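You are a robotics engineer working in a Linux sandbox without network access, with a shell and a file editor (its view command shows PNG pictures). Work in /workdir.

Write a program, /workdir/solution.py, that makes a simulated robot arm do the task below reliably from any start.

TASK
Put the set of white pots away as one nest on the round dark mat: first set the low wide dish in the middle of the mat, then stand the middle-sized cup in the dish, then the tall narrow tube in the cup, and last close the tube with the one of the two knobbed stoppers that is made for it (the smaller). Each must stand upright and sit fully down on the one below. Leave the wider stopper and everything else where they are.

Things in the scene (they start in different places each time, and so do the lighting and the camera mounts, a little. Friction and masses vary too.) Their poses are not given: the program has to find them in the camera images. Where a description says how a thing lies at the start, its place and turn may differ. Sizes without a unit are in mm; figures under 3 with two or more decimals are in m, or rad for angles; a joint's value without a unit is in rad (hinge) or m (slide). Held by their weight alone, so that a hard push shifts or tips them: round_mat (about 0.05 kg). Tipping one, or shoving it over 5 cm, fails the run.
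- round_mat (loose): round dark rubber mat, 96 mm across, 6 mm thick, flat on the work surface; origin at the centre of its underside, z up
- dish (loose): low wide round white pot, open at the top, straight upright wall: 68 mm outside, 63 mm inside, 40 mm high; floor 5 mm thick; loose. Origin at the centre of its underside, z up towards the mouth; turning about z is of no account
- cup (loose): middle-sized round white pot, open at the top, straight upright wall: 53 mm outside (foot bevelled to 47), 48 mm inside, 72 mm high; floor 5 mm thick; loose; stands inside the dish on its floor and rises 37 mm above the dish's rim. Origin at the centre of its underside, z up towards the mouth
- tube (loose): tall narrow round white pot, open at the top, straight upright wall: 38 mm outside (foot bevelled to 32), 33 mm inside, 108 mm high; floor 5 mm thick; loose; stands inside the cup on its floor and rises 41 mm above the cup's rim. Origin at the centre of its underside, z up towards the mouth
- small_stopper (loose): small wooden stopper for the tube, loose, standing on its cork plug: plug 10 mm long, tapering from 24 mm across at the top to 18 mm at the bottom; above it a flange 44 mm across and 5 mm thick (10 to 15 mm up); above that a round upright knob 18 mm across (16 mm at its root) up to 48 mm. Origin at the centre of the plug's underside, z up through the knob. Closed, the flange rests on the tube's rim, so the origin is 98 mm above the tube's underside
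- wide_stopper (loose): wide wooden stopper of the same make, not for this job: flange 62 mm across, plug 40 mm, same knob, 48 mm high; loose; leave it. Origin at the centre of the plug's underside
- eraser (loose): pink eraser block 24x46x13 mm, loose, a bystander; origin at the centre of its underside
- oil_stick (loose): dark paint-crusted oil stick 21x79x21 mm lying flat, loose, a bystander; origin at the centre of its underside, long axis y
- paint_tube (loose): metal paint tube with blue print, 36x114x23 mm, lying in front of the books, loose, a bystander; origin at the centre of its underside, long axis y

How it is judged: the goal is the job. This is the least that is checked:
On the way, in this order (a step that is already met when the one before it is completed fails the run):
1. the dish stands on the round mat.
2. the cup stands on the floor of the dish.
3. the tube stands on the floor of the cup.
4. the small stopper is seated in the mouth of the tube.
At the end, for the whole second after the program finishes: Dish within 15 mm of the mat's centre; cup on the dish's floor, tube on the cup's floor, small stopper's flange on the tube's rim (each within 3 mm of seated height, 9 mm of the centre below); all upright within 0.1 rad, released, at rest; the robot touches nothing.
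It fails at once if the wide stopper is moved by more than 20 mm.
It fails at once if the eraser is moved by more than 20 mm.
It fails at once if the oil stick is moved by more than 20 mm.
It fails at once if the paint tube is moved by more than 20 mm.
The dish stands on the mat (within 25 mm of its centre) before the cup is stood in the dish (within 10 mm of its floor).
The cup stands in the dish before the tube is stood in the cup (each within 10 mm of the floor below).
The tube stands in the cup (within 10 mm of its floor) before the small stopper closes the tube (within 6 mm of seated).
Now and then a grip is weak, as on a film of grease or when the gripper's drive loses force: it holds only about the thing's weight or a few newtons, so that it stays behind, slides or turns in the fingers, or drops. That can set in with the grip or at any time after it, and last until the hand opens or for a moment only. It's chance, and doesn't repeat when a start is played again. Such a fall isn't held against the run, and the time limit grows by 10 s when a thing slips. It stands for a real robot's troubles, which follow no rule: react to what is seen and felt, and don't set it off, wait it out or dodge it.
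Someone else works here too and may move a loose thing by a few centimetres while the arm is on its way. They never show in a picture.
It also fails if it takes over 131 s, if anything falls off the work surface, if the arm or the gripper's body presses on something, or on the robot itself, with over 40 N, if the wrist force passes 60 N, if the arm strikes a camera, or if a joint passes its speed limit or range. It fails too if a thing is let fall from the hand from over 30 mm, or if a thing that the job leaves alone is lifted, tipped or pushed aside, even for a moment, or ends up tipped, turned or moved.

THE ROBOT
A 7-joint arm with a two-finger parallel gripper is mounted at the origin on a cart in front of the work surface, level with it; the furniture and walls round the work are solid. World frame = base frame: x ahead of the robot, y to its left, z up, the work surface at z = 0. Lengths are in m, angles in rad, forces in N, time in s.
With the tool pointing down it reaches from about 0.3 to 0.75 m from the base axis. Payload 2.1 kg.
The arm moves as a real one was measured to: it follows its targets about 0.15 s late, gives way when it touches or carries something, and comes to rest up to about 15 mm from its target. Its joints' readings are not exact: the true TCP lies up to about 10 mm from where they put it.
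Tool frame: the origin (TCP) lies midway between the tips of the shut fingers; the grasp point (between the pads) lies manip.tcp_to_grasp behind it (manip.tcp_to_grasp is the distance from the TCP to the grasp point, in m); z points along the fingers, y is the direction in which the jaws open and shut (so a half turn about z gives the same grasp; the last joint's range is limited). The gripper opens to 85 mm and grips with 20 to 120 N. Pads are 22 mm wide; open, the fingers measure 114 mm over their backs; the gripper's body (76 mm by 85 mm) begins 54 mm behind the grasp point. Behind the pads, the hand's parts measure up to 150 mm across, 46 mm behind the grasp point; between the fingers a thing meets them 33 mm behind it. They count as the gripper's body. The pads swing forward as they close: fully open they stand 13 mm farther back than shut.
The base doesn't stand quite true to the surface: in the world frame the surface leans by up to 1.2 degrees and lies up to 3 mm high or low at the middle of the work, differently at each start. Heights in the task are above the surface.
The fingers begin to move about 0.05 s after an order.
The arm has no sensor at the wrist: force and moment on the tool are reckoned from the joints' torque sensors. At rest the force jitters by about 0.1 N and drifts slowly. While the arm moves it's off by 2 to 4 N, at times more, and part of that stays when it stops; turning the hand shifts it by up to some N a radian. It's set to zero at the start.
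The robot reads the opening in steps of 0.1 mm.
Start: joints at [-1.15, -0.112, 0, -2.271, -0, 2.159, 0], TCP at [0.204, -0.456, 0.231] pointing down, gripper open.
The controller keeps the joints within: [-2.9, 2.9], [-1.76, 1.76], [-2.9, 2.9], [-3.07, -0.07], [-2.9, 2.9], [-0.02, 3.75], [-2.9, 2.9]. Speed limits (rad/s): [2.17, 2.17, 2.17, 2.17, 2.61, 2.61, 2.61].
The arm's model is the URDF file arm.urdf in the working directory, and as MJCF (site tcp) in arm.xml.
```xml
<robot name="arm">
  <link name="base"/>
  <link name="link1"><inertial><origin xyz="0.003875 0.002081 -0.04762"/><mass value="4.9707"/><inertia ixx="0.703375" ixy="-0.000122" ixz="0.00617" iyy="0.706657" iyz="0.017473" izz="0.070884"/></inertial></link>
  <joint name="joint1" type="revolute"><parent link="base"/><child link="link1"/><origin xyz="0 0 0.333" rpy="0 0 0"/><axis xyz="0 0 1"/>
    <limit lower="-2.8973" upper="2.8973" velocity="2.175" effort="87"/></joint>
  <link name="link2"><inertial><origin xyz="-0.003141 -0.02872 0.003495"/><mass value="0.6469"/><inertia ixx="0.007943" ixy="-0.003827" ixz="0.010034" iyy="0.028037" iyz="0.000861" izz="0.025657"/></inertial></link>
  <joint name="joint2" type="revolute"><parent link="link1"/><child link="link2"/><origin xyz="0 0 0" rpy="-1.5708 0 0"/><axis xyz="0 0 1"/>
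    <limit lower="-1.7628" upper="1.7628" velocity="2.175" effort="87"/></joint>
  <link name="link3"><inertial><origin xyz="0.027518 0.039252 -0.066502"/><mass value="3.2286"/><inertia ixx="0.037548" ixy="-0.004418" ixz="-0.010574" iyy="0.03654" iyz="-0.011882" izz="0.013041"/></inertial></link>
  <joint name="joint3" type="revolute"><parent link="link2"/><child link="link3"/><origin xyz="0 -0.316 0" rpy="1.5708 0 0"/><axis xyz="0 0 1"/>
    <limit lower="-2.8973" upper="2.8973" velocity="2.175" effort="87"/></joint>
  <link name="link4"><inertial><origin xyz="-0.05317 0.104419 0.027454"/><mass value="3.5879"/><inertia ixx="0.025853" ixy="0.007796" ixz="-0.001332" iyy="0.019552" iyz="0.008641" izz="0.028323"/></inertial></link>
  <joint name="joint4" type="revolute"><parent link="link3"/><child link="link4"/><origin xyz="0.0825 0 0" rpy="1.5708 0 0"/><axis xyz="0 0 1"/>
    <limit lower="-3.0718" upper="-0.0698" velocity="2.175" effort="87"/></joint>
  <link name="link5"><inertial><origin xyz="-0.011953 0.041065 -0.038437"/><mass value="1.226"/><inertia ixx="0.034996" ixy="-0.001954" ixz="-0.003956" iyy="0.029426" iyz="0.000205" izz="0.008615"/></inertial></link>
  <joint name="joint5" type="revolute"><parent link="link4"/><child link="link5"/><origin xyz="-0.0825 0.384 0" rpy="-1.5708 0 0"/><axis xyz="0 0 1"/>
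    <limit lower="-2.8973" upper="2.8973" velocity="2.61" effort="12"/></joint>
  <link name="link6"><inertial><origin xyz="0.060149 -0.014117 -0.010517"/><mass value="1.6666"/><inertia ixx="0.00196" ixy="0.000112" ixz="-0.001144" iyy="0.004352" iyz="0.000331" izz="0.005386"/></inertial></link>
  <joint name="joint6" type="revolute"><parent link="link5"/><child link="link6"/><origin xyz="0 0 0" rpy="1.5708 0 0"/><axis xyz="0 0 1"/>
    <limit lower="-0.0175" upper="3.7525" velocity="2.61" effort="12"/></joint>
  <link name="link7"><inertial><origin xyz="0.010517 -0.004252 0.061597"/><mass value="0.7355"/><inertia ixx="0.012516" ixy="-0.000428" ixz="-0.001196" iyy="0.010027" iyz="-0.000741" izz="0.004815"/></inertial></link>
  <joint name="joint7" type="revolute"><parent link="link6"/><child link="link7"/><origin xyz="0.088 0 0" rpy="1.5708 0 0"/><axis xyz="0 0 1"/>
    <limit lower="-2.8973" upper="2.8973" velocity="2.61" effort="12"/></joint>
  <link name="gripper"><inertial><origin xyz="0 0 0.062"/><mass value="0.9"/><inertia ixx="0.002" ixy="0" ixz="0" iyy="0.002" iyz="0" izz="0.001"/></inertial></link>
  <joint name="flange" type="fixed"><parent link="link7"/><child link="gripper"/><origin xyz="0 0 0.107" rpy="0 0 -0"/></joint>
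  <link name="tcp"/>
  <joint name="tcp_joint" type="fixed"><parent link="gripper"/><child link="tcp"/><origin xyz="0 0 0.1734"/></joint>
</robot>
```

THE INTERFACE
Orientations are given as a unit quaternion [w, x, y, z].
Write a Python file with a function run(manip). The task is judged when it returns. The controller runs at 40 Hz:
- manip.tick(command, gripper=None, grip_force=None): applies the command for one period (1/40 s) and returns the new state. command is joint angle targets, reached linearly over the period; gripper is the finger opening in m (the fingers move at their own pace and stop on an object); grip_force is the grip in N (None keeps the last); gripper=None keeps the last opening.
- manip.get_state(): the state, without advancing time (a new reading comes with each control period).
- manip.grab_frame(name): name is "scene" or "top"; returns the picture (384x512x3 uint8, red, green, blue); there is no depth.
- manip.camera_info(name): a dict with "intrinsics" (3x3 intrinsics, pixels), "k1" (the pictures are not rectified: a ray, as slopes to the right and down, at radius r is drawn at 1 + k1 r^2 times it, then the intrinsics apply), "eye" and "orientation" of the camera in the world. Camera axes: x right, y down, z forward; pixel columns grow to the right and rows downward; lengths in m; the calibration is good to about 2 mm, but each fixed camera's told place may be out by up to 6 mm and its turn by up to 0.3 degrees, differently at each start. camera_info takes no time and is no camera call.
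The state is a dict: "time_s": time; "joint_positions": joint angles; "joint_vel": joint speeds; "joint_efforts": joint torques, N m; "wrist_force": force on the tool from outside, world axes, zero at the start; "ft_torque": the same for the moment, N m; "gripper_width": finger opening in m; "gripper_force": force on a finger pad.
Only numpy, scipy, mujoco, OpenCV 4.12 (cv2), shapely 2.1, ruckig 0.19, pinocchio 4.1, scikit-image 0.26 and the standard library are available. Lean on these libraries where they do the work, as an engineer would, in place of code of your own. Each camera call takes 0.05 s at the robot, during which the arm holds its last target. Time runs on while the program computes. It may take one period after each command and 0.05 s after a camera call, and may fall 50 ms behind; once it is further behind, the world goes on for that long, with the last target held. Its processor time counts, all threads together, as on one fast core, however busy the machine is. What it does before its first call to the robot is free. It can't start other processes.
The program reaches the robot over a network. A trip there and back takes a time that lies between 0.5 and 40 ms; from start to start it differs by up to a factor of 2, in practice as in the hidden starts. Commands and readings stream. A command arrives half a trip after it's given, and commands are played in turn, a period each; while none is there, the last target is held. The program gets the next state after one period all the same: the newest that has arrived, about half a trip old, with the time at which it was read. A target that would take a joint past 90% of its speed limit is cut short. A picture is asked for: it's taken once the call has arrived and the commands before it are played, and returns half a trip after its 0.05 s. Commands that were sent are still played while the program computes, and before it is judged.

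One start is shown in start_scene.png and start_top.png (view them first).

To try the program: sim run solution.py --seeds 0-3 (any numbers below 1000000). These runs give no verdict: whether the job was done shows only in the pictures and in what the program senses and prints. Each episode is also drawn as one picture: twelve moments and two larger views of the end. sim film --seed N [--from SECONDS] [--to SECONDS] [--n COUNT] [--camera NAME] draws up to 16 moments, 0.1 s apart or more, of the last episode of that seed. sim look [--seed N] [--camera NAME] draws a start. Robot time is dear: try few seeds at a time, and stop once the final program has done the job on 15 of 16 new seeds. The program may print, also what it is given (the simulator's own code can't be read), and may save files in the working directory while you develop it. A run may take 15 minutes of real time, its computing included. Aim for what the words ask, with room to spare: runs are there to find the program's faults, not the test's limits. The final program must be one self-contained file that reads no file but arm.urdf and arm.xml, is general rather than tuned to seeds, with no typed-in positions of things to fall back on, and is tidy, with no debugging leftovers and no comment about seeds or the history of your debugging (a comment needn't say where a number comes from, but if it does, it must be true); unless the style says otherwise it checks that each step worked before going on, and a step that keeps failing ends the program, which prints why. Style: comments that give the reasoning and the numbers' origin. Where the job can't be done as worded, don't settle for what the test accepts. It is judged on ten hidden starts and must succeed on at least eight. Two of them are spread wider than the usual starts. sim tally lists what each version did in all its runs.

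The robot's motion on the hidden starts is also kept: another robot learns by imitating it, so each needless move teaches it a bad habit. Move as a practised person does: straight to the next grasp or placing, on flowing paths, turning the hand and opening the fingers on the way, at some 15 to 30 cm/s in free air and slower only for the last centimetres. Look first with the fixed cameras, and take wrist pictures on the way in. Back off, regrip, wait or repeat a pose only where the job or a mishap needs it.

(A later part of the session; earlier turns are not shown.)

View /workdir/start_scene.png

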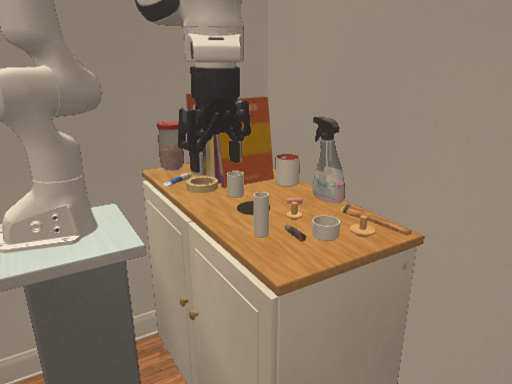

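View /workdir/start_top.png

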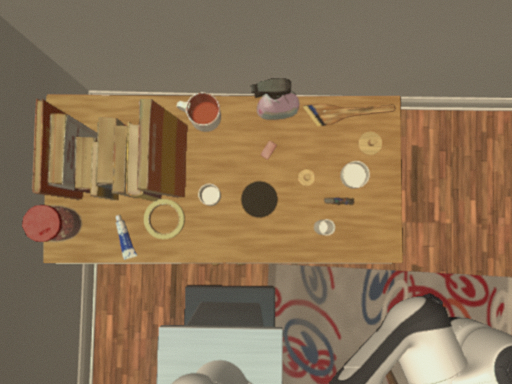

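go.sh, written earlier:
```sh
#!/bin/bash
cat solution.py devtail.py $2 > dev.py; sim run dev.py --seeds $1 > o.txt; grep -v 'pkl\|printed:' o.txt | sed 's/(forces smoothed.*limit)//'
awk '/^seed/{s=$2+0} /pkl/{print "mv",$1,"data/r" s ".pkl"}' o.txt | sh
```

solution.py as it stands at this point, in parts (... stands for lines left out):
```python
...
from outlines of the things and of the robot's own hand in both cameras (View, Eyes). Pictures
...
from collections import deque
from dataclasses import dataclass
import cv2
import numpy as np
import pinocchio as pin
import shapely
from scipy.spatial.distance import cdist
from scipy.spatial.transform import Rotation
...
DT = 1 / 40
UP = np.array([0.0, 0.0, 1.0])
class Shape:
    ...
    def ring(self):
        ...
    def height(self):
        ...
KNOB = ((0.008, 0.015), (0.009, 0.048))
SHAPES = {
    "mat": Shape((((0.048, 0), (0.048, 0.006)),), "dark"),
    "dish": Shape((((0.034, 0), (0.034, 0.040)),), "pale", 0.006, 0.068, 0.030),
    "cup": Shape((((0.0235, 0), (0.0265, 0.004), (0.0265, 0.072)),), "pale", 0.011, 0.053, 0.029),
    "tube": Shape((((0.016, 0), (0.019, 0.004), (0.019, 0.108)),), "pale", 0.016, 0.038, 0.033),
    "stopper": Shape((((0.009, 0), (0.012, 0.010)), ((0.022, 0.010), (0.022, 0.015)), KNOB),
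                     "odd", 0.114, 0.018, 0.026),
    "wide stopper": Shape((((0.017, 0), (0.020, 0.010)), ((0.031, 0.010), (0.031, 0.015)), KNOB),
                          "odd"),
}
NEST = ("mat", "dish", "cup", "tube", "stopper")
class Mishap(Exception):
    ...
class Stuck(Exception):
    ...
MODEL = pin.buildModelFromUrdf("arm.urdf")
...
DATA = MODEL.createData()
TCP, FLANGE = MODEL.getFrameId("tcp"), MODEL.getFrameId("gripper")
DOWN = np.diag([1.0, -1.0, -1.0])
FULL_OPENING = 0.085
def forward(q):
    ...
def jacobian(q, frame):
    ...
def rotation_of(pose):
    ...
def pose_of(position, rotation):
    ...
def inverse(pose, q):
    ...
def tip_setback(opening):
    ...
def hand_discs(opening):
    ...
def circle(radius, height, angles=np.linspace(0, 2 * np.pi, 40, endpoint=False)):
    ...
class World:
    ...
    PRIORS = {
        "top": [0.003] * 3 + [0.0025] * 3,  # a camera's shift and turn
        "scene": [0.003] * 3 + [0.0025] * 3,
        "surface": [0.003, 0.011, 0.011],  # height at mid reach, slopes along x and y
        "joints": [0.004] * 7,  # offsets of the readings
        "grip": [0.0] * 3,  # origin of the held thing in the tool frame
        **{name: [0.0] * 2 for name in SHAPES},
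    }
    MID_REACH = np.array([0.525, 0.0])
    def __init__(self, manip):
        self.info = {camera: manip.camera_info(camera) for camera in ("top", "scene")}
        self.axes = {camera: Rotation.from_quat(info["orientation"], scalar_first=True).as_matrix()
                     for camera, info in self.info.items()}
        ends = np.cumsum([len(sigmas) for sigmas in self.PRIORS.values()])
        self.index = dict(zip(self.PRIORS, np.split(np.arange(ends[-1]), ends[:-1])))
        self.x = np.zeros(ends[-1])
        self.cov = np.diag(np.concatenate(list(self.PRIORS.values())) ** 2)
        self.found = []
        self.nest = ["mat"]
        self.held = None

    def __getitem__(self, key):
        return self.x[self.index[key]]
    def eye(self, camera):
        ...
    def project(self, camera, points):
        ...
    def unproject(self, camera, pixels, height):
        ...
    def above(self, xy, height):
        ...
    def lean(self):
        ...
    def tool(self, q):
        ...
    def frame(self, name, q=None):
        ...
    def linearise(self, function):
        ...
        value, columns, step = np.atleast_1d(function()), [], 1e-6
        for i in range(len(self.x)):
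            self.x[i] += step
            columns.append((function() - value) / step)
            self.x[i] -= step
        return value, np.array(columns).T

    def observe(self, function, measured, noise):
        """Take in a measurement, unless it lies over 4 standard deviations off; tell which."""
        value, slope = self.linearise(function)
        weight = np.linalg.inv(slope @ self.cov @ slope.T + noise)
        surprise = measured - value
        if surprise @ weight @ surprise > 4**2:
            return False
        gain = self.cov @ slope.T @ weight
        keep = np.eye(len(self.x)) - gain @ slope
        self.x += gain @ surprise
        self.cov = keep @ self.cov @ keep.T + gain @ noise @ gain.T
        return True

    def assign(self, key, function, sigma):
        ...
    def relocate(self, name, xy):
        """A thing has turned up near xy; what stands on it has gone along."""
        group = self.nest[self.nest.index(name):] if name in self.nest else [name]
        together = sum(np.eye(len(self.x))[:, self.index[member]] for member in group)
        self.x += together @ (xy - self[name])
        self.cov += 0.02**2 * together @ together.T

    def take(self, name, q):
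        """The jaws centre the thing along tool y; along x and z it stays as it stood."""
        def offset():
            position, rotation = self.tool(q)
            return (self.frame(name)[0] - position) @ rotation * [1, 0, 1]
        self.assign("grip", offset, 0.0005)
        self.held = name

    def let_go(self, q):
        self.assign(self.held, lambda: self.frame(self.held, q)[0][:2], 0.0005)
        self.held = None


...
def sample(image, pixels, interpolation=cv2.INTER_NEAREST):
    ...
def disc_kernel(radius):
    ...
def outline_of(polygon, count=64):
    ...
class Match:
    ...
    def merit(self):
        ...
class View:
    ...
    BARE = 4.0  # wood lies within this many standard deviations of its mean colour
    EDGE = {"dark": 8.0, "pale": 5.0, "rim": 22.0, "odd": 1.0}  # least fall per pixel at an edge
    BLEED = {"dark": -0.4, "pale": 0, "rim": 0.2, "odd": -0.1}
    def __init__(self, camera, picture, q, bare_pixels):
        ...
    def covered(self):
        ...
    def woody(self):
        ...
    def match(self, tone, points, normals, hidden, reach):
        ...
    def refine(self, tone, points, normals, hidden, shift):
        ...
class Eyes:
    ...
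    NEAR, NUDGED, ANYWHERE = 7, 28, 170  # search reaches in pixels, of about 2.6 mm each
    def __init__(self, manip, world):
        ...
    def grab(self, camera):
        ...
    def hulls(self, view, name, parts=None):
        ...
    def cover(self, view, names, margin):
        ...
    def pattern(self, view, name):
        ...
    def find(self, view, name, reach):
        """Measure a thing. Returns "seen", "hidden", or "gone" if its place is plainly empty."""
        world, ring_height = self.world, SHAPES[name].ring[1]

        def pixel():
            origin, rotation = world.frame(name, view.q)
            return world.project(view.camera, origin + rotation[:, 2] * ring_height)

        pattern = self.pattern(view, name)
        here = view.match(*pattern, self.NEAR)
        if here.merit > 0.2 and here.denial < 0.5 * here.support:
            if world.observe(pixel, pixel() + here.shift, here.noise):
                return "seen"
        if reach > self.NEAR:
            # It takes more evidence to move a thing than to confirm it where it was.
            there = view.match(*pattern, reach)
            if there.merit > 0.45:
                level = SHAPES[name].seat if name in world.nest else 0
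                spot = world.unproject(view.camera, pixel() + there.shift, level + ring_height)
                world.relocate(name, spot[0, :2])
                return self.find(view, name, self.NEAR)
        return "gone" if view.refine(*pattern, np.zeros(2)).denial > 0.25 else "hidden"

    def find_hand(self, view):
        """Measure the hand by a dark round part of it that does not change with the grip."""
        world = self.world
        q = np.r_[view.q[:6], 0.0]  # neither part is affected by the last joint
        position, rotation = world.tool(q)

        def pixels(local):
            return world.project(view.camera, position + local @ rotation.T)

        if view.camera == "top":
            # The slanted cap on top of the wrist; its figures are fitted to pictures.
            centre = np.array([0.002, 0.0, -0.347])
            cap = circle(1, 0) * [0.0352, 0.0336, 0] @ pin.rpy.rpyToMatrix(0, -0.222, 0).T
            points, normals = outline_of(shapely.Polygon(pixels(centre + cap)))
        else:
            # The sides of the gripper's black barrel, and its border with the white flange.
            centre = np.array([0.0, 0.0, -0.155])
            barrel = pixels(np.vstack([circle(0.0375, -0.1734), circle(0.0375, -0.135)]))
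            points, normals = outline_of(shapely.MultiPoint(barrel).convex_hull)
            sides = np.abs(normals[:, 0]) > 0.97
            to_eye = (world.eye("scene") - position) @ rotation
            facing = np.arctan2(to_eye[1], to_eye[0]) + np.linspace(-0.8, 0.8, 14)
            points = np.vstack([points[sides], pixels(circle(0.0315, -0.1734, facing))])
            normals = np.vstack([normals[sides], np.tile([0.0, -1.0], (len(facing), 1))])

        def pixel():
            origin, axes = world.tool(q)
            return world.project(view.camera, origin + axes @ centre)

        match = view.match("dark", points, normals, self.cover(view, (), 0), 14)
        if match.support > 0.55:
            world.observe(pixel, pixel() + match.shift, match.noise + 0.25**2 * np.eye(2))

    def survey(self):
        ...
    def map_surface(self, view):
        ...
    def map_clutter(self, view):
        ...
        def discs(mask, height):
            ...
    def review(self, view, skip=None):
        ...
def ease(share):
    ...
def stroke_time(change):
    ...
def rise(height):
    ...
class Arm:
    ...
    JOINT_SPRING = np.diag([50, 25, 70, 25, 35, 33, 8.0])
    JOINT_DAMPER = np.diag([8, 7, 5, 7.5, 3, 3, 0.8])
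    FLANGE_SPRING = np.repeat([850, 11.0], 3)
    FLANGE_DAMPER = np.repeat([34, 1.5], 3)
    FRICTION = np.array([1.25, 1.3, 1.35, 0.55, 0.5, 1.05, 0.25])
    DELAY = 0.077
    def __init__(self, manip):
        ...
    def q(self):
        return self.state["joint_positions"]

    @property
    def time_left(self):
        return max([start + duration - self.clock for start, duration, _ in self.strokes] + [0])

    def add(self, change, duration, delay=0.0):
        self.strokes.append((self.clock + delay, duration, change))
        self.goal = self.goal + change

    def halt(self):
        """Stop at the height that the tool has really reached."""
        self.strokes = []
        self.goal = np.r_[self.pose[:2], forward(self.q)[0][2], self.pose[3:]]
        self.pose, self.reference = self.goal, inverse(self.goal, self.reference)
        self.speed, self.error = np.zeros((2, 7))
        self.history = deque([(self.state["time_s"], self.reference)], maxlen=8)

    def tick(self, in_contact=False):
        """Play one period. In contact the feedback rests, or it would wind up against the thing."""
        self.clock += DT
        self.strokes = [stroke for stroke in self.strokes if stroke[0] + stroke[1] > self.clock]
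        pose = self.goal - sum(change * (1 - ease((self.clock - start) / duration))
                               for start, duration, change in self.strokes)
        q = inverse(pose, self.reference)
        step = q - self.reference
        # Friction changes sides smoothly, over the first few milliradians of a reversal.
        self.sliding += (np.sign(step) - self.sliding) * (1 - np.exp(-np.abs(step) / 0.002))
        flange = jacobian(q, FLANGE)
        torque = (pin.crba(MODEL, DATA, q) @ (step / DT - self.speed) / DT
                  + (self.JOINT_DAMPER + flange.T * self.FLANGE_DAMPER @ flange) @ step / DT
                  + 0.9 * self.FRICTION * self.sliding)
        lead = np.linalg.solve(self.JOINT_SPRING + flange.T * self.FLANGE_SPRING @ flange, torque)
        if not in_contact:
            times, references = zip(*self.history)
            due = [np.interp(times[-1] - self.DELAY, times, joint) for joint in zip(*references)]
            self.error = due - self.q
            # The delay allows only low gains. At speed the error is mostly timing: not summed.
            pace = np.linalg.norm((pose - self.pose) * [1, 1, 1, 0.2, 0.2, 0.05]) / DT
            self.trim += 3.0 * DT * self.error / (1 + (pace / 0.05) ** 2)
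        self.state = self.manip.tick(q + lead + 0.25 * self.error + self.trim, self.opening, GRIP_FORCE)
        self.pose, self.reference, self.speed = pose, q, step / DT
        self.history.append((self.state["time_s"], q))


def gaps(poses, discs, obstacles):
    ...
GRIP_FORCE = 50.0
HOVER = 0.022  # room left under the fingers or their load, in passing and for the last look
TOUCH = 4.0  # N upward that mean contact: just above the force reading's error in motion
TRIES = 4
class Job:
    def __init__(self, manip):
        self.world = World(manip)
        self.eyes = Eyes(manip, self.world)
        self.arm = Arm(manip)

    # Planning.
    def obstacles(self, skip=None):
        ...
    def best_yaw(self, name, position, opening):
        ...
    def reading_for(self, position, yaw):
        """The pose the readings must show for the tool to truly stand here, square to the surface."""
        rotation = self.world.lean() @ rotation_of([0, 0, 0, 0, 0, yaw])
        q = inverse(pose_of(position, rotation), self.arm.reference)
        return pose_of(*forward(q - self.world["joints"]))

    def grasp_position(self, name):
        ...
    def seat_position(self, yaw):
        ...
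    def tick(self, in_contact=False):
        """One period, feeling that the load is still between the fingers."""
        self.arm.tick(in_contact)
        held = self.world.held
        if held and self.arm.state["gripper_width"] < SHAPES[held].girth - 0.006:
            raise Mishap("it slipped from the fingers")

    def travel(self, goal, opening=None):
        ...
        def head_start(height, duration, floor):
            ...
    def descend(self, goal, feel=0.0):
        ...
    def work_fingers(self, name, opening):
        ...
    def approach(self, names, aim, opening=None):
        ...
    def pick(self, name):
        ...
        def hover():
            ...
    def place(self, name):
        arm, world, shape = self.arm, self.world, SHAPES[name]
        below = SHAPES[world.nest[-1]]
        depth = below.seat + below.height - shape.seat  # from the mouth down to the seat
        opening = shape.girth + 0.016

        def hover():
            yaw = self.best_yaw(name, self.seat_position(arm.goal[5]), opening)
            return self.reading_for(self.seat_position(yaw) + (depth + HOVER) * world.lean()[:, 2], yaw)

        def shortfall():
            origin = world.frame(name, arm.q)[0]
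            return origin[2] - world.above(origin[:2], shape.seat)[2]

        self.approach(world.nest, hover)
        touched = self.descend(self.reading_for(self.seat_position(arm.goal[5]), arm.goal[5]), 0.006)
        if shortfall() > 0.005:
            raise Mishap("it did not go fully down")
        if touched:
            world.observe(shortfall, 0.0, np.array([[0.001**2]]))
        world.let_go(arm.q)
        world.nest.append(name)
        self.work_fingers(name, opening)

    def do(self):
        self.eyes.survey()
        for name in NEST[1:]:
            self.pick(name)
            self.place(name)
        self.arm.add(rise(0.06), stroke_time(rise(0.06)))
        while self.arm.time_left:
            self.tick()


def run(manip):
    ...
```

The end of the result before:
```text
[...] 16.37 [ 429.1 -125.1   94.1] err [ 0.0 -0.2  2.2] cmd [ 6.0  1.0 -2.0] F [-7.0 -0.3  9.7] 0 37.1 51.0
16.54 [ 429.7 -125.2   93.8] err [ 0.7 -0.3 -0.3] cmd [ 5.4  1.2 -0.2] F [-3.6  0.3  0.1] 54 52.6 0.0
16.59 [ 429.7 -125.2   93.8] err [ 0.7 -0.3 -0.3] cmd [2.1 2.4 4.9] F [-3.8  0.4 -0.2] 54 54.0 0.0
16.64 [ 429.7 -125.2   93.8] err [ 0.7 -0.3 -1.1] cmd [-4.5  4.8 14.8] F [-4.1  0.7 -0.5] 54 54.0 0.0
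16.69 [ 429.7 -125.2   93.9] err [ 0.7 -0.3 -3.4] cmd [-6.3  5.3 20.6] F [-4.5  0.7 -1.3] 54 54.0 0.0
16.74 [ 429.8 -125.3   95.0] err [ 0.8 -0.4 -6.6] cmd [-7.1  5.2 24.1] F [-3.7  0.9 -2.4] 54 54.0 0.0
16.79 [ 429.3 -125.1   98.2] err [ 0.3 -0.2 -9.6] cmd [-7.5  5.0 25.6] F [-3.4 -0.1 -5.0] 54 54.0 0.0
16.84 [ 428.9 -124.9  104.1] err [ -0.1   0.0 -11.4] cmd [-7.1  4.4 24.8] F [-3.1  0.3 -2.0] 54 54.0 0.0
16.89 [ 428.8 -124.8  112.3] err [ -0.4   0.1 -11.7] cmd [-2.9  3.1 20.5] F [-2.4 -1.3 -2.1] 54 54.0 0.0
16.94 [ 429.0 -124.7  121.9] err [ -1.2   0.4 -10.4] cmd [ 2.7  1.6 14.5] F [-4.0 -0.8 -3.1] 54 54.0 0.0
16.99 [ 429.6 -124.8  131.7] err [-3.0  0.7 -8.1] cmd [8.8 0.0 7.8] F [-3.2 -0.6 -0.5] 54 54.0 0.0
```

```bash
cd /workdir; cat > ed.py <<'E'
class Ed:
    def __init__(s,f='solution.py'): s.f=f;s.s=open(f).read()
    def rep(s,a,b):
        assert s.s.count(a)==1,(s.s.count(a),a);s.s=s.s.replace(a,b)
    def span(s,a,b,new):
        assert s.s.count(a)==1,(s.s.count(a),a);i=s.s.index(a);j=s.s.index(b,i) if b else len(s.s);s.s=s.s[:i]+new+s.s[j:]
    def save(s): open(s.f,'w').write(s.s)
E
python - <<'E'
from ed import Ed
e=Ed()
e.span("    def observe(self","        gain = ",'''    def observe(self, function, measured, noise, learn=True):
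        """Tell whether a measurement fits within 4 standard deviations, and if so learn from it."""
        value, slope = self.linearise(function)
        weight = np.linalg.inv(slope @ self.cov @ slope.T + noise)
        surprise = measured - value
        fits = surprise @ weight @ surprise < 4**2
        if not (fits and learn):
            return fits
''')
e.rep('''        self.held = None

    def __getitem__''','''        self.held = None
        self.best_view = {name: {} for name in SHAPES}  # per camera, since the thing last moved

    def __getitem__''')
e.rep('''        self.cov += 0.02**2 * together @ together.T
''','''        self.cov += 0.02**2 * together @ together.T
        for member in group:
            self.best_view[member] = {}

    def loosen_grip(self):
        """The held thing may have slid along the pads."""
        self.cov[self.index["grip"], self.index["grip"]] += np.square([0.004, 0.0, 0.015])
''')
e.rep("        self.held = name\n","        self.held, self.best_view[name] = name, {}\n")
e.rep('''[0][:2], 0.0005)
        self.held = None''','''[0][:2], 0.0005)
        self.best_view[self.held] = {}
        self.held = None''')
e.span("        here = view.match(","    def find_hand",'''        match = view.match(*pattern, self.NEAR)
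        if reach > self.NEAR:
            rival = view.match(*pattern, reach)
            if rival.merit > match.merit + 0.1:
                match = rival
        if match.merit > 0.2 and match.denial < 0.5 * match.support:
            # The same view again has the same errors, and a short arc from above is biased.
            best = world.best_view[name].get(view.camera, 0.4 if view.camera == "top" else 0.0)
            news = match.support > best + 0.15
            if world.observe(pixel, pixel() + match.shift, match.noise, learn=news):
                world.best_view[name][view.camera] = match.support if news else best
                return "seen"
        # It takes more evidence to move a thing than to confirm it where it was.
        if reach > self.NEAR and match.merit > (0.45 if view.camera == "top" else 0.4):
            if name == world.held:
                world.loosen_grip()
                world.observe(pixel, pixel() + match.shift, match.noise)
            else:
                level = SHAPES[name].seat if name in world.nest else 0
                spot = world.unproject(view.camera, pixel() + match.shift, level + ring_height)
                world.relocate(name, spot[0, :2])
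            return self.find(view, name, self.NEAR)
        return "gone" if view.refine(*pattern, np.zeros(2)).denial > 0.25 else "hidden"

''')
e.rep('''    def halt(self):''','''    def brake(self):
        """Run out smoothly from the present speed, along the second half of a stroke."""
        duration = 0.7
        change = (self.pose_at(self.clock + DT) - self.pose) / DT * duration / 1.875
        self.strokes = [(self.clock - duration / 2, duration, change)]
        self.goal = self.pose + change / 2

    def halt(self):''')
e.rep('''    def add(self, change''','''    def pose_at(self, clock):
        return self.goal - sum(change * (1 - ease((clock - start) / duration))
                               for start, duration, change in self.strokes)

    def add(self, change''')
e.span("        pose = self.goal - sum(change * (1 - ease((self.clock","        q = inverse(pose","        pose = self.pose_at(self.clock)\n")
e.rep('''        self.arm = Arm(manip)
''','''        self.arm = Arm(manip)
        self.home = self.arm.goal  # known to be free, and out of the top camera's way
''')
e.rep('''            raise Mishap("it slipped''','''            self.world.let_go(self.arm.q)
            self.arm.brake()
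            raise Mishap("it slipped''')
e.rep("        if shortfall() > 0.005:","        if shortfall() > (0.005 if name == 'stopper' else 0.024):")
e.span("    def do(self):","        self.arm.add(rise(0.06)",'''    def recover(self, name):
        arm, world, eyes = self.arm, self.world, self.eyes
        if not world.held:
            self.work_fingers(name, min(SHAPES[name].girth + 0.03, FULL_OPENING))
        lookout = self.home.copy()
        lookout[1] = np.clip(arm.goal[1], self.home[1], -0.26)
        self.travel(lookout)
        view = eyes.grab("top")
        eyes.review(view, skip=name)
        found = world.held or eyes.find(view, name, Eyes.ANYWHERE) == "seen"
        eyes.review(eyes.grab("scene"))
        if not found:
            raise Stuck(f"the {name} is not standing")

    def put_away(self, name):
        for _ in range(TRIES):
            try:
                if not self.world.held:
                    self.pick(name)
                return self.place(name)
            except Mishap as mishap:
                reason = mishap
            self.recover(name)
        raise Stuck(f"{TRIES} tries with the {name} failed; at the last, {reason}")

    def do(self):
        self.eyes.survey()
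        for name in NEST[1:]:
            self.put_away(name)
''')
e.save()
E
OMP_NUM_THREADS=1 python offline.py | tail -n +15 | head -8; ./go.sh 1-6
```

```text
('top', 'mat') 80 [ 0.98  1.    0.   -0.01  0.01] [ 0.94  0.98  0.   -0.05] [0.99 1.   0.   0.11 0.07]
('top', 'dish') 80 [ 0.95  1.    0.   -0.01  0.  ] [ 0.69  0.86  0.   -0.14] [0.98 1.   0.12 0.05 0.03]
('top', 'cup') 80 [ 0.95  1.    0.   -0.    0.  ] [ 0.91  0.97  0.   -0.03] [0.98 1.   0.03 0.01 0.02]
('top', 'tube') 80 [ 0.95  1.    0.   -0.   -0.01] [ 0.87  0.95  0.   -0.03] [0.98 1.   0.03 0.03 0.01]
('top', 'stopper') 79 [ 0.91  0.99  0.01 -0.   -0.  ] [ 0.52  0.8   0.   -0.08] [0.99 1.   0.2  0.09 0.07]
('top', 'wide stopper') 79 [ 0.91  0.98  0.02 -0.01 -0.  ] [ 0.56  0.83  0.   -0.09] [0.99 1.   0.17 0.07 0.16]
('scene', 'mat') 21 [ 0.8   0.82  0.01 -0.64 -0.89] [ 0.25  0.27  0.   -5.66] [1.   1.   0.2  5.65 2.09]
('scene', 'dish') 19 [ 0.81  0.84  0.01 -0.48 -0.34] [ 0.57  0.61  0.   -4.75] [0.99 1.   0.11 1.34 1.3 ]
seed 1: stopped at 0.06 s: the program stopped with an error, or used up its computing time (0.06 s)
  peaks : {'wrist_N': 0.02, 'joint_speed': 0.0}
    Traceback (most recent call last):
      File "/workdir/dev.py", line 932, in run
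        try: _run(P)
             ~~~~^^^
      File "/workdir/dev.py", line 889, in run
        Job(manip).do()
        ~~~~~~~~~~~~~^^
      File "/workdir/dev.py", line 879, in do
        self.eyes.survey()
        ~~~~~~~~~~~~~~~~^^
      File "/workdir/dev.py", line 494, in survey
        if self.find(view, name, self.ANYWHERE) == "seen":
           ~~~~~~~~~^^^^^^^^^^^^^^^^^^^^^^^^^^^
      File "/workdir/dev.py", line 915, in f
        r=o(s,*a,**k)
      File "/workdir/dev.py", line 440, in find
        if world.observe(pixel, pixel() + match.shift, match.noise, learn=news):
           ~~~~~~~~~~~~~^^^^^^^^^^^^^^^^^^^^^^^^^^^^^^^^^^^^^^^^^^^^^^^^^^^^^^^
      File "/workdir/dev.py", line 916, in f
        if after: after(s,r,*a,**k)
                  ~~~~~^^^^^^^^^^^^
    TypeError: run.<locals>.<lambda>() got an unexpected keyword argument 'learn'
    Traceback (most recent call last):
      File "/workdir/dev.py", line 932, in run
        try: _run(P)
             ~~~~^^^
      File "/workdir/dev.py", line 889, in run
        Job(manip).do()
        ~~~~~~~~~~~~~^^
      File "/workdir/dev.py", line 879, in do
        self.eyes.survey()
        ~~~~~~~~~~~~~~~~^^
      File "/workdir/dev.py", line 494, in survey
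        if self.find(view, name, self.ANYWHERE) == "seen":
           ~~~~~~~~~^^^^^^^^^^^^^^^^^^^^^^^^^^^
      File "/workdir/dev.py", line 915, in f
        r=o(s,*a,**k)
      File "/workdir/dev.py", line 440, in find
        if world.observe(pixel, pixel() + match.shift, match.noise, learn=news):
           ~~~~~~~~~~~~~^^^^^^^^^^^^^^^^^^^^^^^^^^^^^^^^^^^^^^^^^^^^^^^^^^^^^^^
      File "/workdir/dev.py", line 916, in f
        if after: after(s,r,*a,**k)
                  ~~~~~^^^^^^^^^^^^
    TypeError: run.<locals>.<lambda>() got an unexpected keyword argument 'learn'
    
    
seed 2: stopped at 0.06 s: the program stopped with an error, or used up its computing time (0.06 s)
  peaks : {'wrist_N': 0.05, 'joint_speed': 0.0}
    Traceback (most recent call last):
      File "/workdir/dev.py", line 932, in run
        try: _run(P)
             ~~~~^^^
      File "/workdir/dev.py", line 889, in run
        Job(manip).do()
        ~~~~~~~~~~~~~^^
      File "/workdir/dev.py", line 879, in do
        self.eyes.survey()
        ~~~~~~~~~~~~~~~~^^
      File "/workdir/dev.py", line 494, in survey
        if self.find(view, name, self.ANYWHERE) == "seen":
           ~~~~~~~~~^^^^^^^^^^^^^^^^^^^^^^^^^^^
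      File "/workdir/dev.py", line 915, in f
        r=o(s,*a,**k)
      File "/workdir/dev.py", line 440, in find
        if world.observe(pixel, pixel() + match.shift, match.noise, learn=news):
           ~~~~~~~~~~~~~^^^^^^^^^^^^^^^^^^^^^^^^^^^^^^^^^^^^^^^^^^^^^^^^^^^^^^^
      File "/workdir/dev.py", line 916, in f
        if after: after(s,r,*a,**k)
                  ~~~~~^^^^^^^^^^^^
    TypeError: run.<locals>.<lambda>() got an unexpected keyword argument 'learn'
    Traceback (most recent call last):
      File "/workdir/dev.py", line 932, in run
        try: _run(P)
             ~~~~^^^
      File "/workdir/dev.py", line 889, in run
        Job(manip).do()
        ~~~~~~~~~~~~~^^
      File "/workdir/dev.py", line 879, in do
        self.eyes.survey()
        ~~~~~~~~~~~~~~~~^^
      File "/workdir/dev.py", line 494, in survey
        if self.find(view, name, self.ANYWHERE) == "seen":
           ~~~~~~~~~^^^^^^^^^^^^^^^^^^^^^^^^^^^
      File "/workdir/dev.py", line 915, in f
        r=o(s,*a,**k)
      File "/workdir/dev.py", line 440, in find
        if world.observe(pixel, pixel() + match.shift, match.noise, learn=news):
           ~~~~~~~~~~~~~^^^^^^^^^^^^^^^^^^^^^^^^^^^^^^^^^^^^^^^^^^^^^^^^^^^^^^^
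      File "/workdir/dev.py", line 916, in f
        if after: after(s,r,*a,**k)
                  ~~~~~^^^^^^^^^^^^
    TypeError: run.<locals>.<lambda>() got an unexpected keyword argument 'learn'
    
    
seed 3: stopped at 0.07 s: the program stopped with an error, or used up its computing time (0.07 s)
  peaks : {'wrist_N': 0.04, 'joint_speed': 0.0}
    Traceback (most recent call last):
      File "/workdir/dev.py", line 932, in run
        try: _run(P)
             ~~~~^^^
      File "/workdir/dev.py", line 889, in run
        Job(manip).do()
        ~~~~~~~~~~~~~^^
      File "/workdir/dev.py", line 879, in do
        self.eyes.survey()
        ~~~~~~~~~~~~~~~~^^
      File "/workdir/dev.py", line 494, in survey
        if self.find(view, name, self.ANYWHERE) == "seen":
           ~~~~~~~~~^^^^^^^^^^^^^^^^^^^^^^^^^^^
      File "/workdir/dev.py", line 915, in f
        r=o(s,*a,**k)
      File "/workdir/dev.py", line 440, in find
        if world.observe(pixel, pixel() + match.shift, match.noise, learn=news):
           ~~~~~~~~~~~~~^^^^^^^^^^^^^^^^^^^^^^^^^^^^^^^^^^^^^^^^^^^^^^^^^^^^^^^
      File "/workdir/dev.py", line 916, in f
        if after: after(s,r,*a,**k)
                  ~~~~~^^^^^^^^^^^^
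    TypeError: run.<locals>.<lambda>() got an unexpected keyword argument 'learn'
    Traceback (most recent call last):
      File "/workdir/dev.py", line 932, in run
        try: _run(P)
             ~~~~^^^
      File "/workdir/dev.py", line 889, in run
        Job(manip).do()
        ~~~~~~~~~~~~~^^
      File "/workdir/dev.py", line 879, in do
        self.eyes.survey()
        ~~~~~~~~~~~~~~~~^^
      File "/workdir/dev.py", line 494, in survey
        if self.find(view, name, self.ANYWHERE) == "seen":
           ~~~~~~~~~^^^^^^^^^^^^^^^^^^^^^^^^^^^
      File "/workdir/dev.py", line 915, in f
        r=o(s,*a,**k)
      File "/workdir/dev.py", line 440, in find
        if world.observe(pixel, pixel() + match.shift, match.noise, learn=news):
           ~~~~~~~~~~~~~^^^^^^^^^^^^^^^^^^^^^^^^^^^^^^^^^^^^^^^^^^^^^^^^^^^^^^^
      File "/workdir/dev.py", line 916, in f
        if after: after(s,r,*a,**k)
                  ~~~~~^^^^^^^^^^^^
    TypeError: run.<locals>.<lambda>() got an unexpected keyword argument 'learn'
    
    
seed 4: stopped at 0.07 s: the program stopped with an error, or used up its computing time (0.07 s)
  peaks : {'wrist_N': 0.08, 'joint_speed': 0.0}
    Traceback (most recent call last):
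      File "/workdir/dev.py", line 932, in run
        try: _run(P)
             ~~~~^^^
      File "/workdir/dev.py", line 889, in run
        Job(manip).do()
        ~~~~~~~~~~~~~^^
      File "/workdir/dev.py", line 879, in do
        self.eyes.survey()
        ~~~~~~~~~~~~~~~~^^
      File "/workdir/dev.py", line 494, in survey
        if self.find(view, name, self.ANYWHERE) == "seen":
           ~~~~~~~~~^^^^^^^^^^^^^^^^^^^^^^^^^^^
      File "/workdir/dev.py", line 915, in f
        r=o(s,*a,**k)
      File "/workdir/dev.py", line 440, in find
        if world.observe(pixel, pixel() + match.shift, match.noise, learn=news):
           ~~~~~~~~~~~~~^^^^^^^^^^^^^^^^^^^^^^^^^^^^^^^^^^^^^^^^^^^^^^^^^^^^^^^
      File "/workdir/dev.py", line 916, in f
        if after: after(s,r,*a,**k)
                  ~~~~~^^^^^^^^^^^^
    TypeError: run.<locals>.<lambda>() got an unexpected keyword argument 'learn'
    Traceback (most recent call last):
      File "/workdir/dev.py", line 932, in run
        try: _run(P)
             ~~~~^^^
      File "/workdir/dev.py", line 889, in run
        Job(manip).do()
        ~~~~~~~~~~~~~^^
      File "/workdir/dev.py", line 879, in do
        self.eyes.survey()
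        ~~~~~~~~~~~~~~~~^^
      File "/workdir/dev.py", line 494, in survey
        if self.find(view, name, self.ANYWHERE) == "seen":
           ~~~~~~~~~^^^^^^^^^^^^^^^^^^^^^^^^^^^
      File "/workdir/dev.py", line 915, in f
        r=o(s,*a,**k)
      File "/workdir/dev.py", line 440, in find
        if world.observe(pixel, pixel() + match.shift, match.noise, learn=news):
           ~~~~~~~~~~~~~^^^^^^^^^^^^^^^^^^^^^^^^^^^^^^^^^^^^^^^^^^^^^^^^^^^^^^^
      File "/workdir/dev.py", line 916, in f
        if after: after(s,r,*a,**k)
                  ~~~~~^^^^^^^^^^^^
    TypeError: run.<locals>.<lambda>() got an unexpected keyword argument 'learn'
    
    
seed 5: stopped at 0.07 s: the program stopped with an error, or used up its computing time (0.07 s)
  peaks : {'wrist_N': 0.04, 'joint_speed': 0.0}
    Traceback (most recent call last):
      File "/workdir/dev.py", line 932, in run
        try: _run(P)
             ~~~~^^^
      File "/workdir/dev.py", line 889, in run
        Job(manip).do()
        ~~~~~~~~~~~~~^^
      File "/workdir/dev.py", line 879, in do
        self.eyes.survey()
        ~~~~~~~~~~~~~~~~^^
      File "/workdir/dev.py", line 494, in survey
        if self.find(view, name, self.ANYWHERE) == "seen":
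           ~~~~~~~~~^^^^^^^^^^^^^^^^^^^^^^^^^^^
      File "/workdir/dev.py", line 915, in f
        r=o(s,*a,**k)
      File "/workdir/dev.py", line 440, in find
        if world.observe(pixel, pixel() + match.shift, match.noise, learn=news):
           ~~~~~~~~~~~~~^^^^^^^^^^^^^^^^^^^^^^^^^^^^^^^^^^^^^^^^^^^^^^^^^^^^^^^
      File "/workdir/dev.py", line 916, in f
        if after: after(s,r,*a,**k)
                  ~~~~~^^^^^^^^^^^^
    TypeError: run.<locals>.<lambda>() got an unexpected keyword argument 'learn'
    Traceback (most recent call last):
      File "/workdir/dev.py", line 932, in run
        try: _run(P)
             ~~~~^^^
      File "/workdir/dev.py", line 889, in run
        Job(manip).do()
        ~~~~~~~~~~~~~^^
      File "/workdir/dev.py", line 879, in do
        self.eyes.survey()
        ~~~~~~~~~~~~~~~~^^
      File "/workdir/dev.py", line 494, in survey
        if self.find(view, name, self.ANYWHERE) == "seen":
           ~~~~~~~~~^^^^^^^^^^^^^^^^^^^^^^^^^^^
      File "/workdir/dev.py", line 915, in f
        r=o(s,*a,**k)
      File "/workdir/dev.py", line 440, in find
        if world.observe(pixel, pixel() + match.shift, match.noise, learn=news):
           ~~~~~~~~~~~~~^^^^^^^^^^^^^^^^^^^^^^^^^^^^^^^^^^^^^^^^^^^^^^^^^^^^^^^
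      File "/workdir/dev.py", line 916, in f
        if after: after(s,r,*a,**k)
                  ~~~~~^^^^^^^^^^^^
    TypeError: run.<locals>.<lambda>() got an unexpected keyword argument 'learn'
    
    
seed 6: stopped at 0.06 s: the program stopped with an error, or used up its computing time (0.06 s)
  peaks : {'wrist_N': 0.03, 'joint_speed': 0.0}
    Traceback (most recent call last):
      File "/workdir/dev.py", line 932, in run
        try: _run(P)
             ~~~~^^^
      File "/workdir/dev.py", line 889, in run
        Job(manip).do()
        ~~~~~~~~~~~~~^^
      File "/workdir/dev.py", line 879, in do
        self.eyes.survey()
        ~~~~~~~~~~~~~~~~^^
      File "/workdir/dev.py", line 494, in survey
        if self.find(view, name, self.ANYWHERE) == "seen":
           ~~~~~~~~~^^^^^^^^^^^^^^^^^^^^^^^^^^^
      File "/workdir/dev.py", line 915, in f
        r=o(s,*a,**k)
      File "/workdir/dev.py", line 440, in find
        if world.observe(pixel, pixel() + match.shift, match.noise, learn=news):
           ~~~~~~~~~~~~~^^^^^^^^^^^^^^^^^^^^^^^^^^^^^^^^^^^^^^^^^^^^^^^^^^^^^^^
      File "/workdir/dev.py", line 916, in f
        if after: after(s,r,*a,**k)
                  ~~~~~^^^^^^^^^^^^
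    TypeError: run.<locals>.<lambda>() got an unexpected keyword argument 'learn'
    Traceback (most recent call last):
      File "/workdir/dev.py", line 932, in run
        try: _run(P)
             ~~~~^^^
      File "/workdir/dev.py", line 889, in run
        Job(manip).do()
        ~~~~~~~~~~~~~^^
      File "/workdir/dev.py", line 879, in do
        self.eyes.survey()
        ~~~~~~~~~~~~~~~~^^
      File "/workdir/dev.py", line 494, in survey
        if self.find(view, name, self.ANYWHERE) == "seen":
           ~~~~~~~~~^^^^^^^^^^^^^^^^^^^^^^^^^^^
      File "/workdir/dev.py", line 915, in f
        r=o(s,*a,**k)
      File "/workdir/dev.py", line 440, in find
        if world.observe(pixel, pixel() + match.shift, match.noise, learn=news):
           ~~~~~~~~~~~~~^^^^^^^^^^^^^^^^^^^^^^^^^^^^^^^^^^^^^^^^^^^^^^^^^^^^^^^
      File "/workdir/dev.py", line 916, in f
        if after: after(s,r,*a,**k)
                  ~~~~~^^^^^^^^^^^^
    TypeError: run.<locals>.<lambda>() got an unexpected keyword argument 'learn'
    
    
6 run
```

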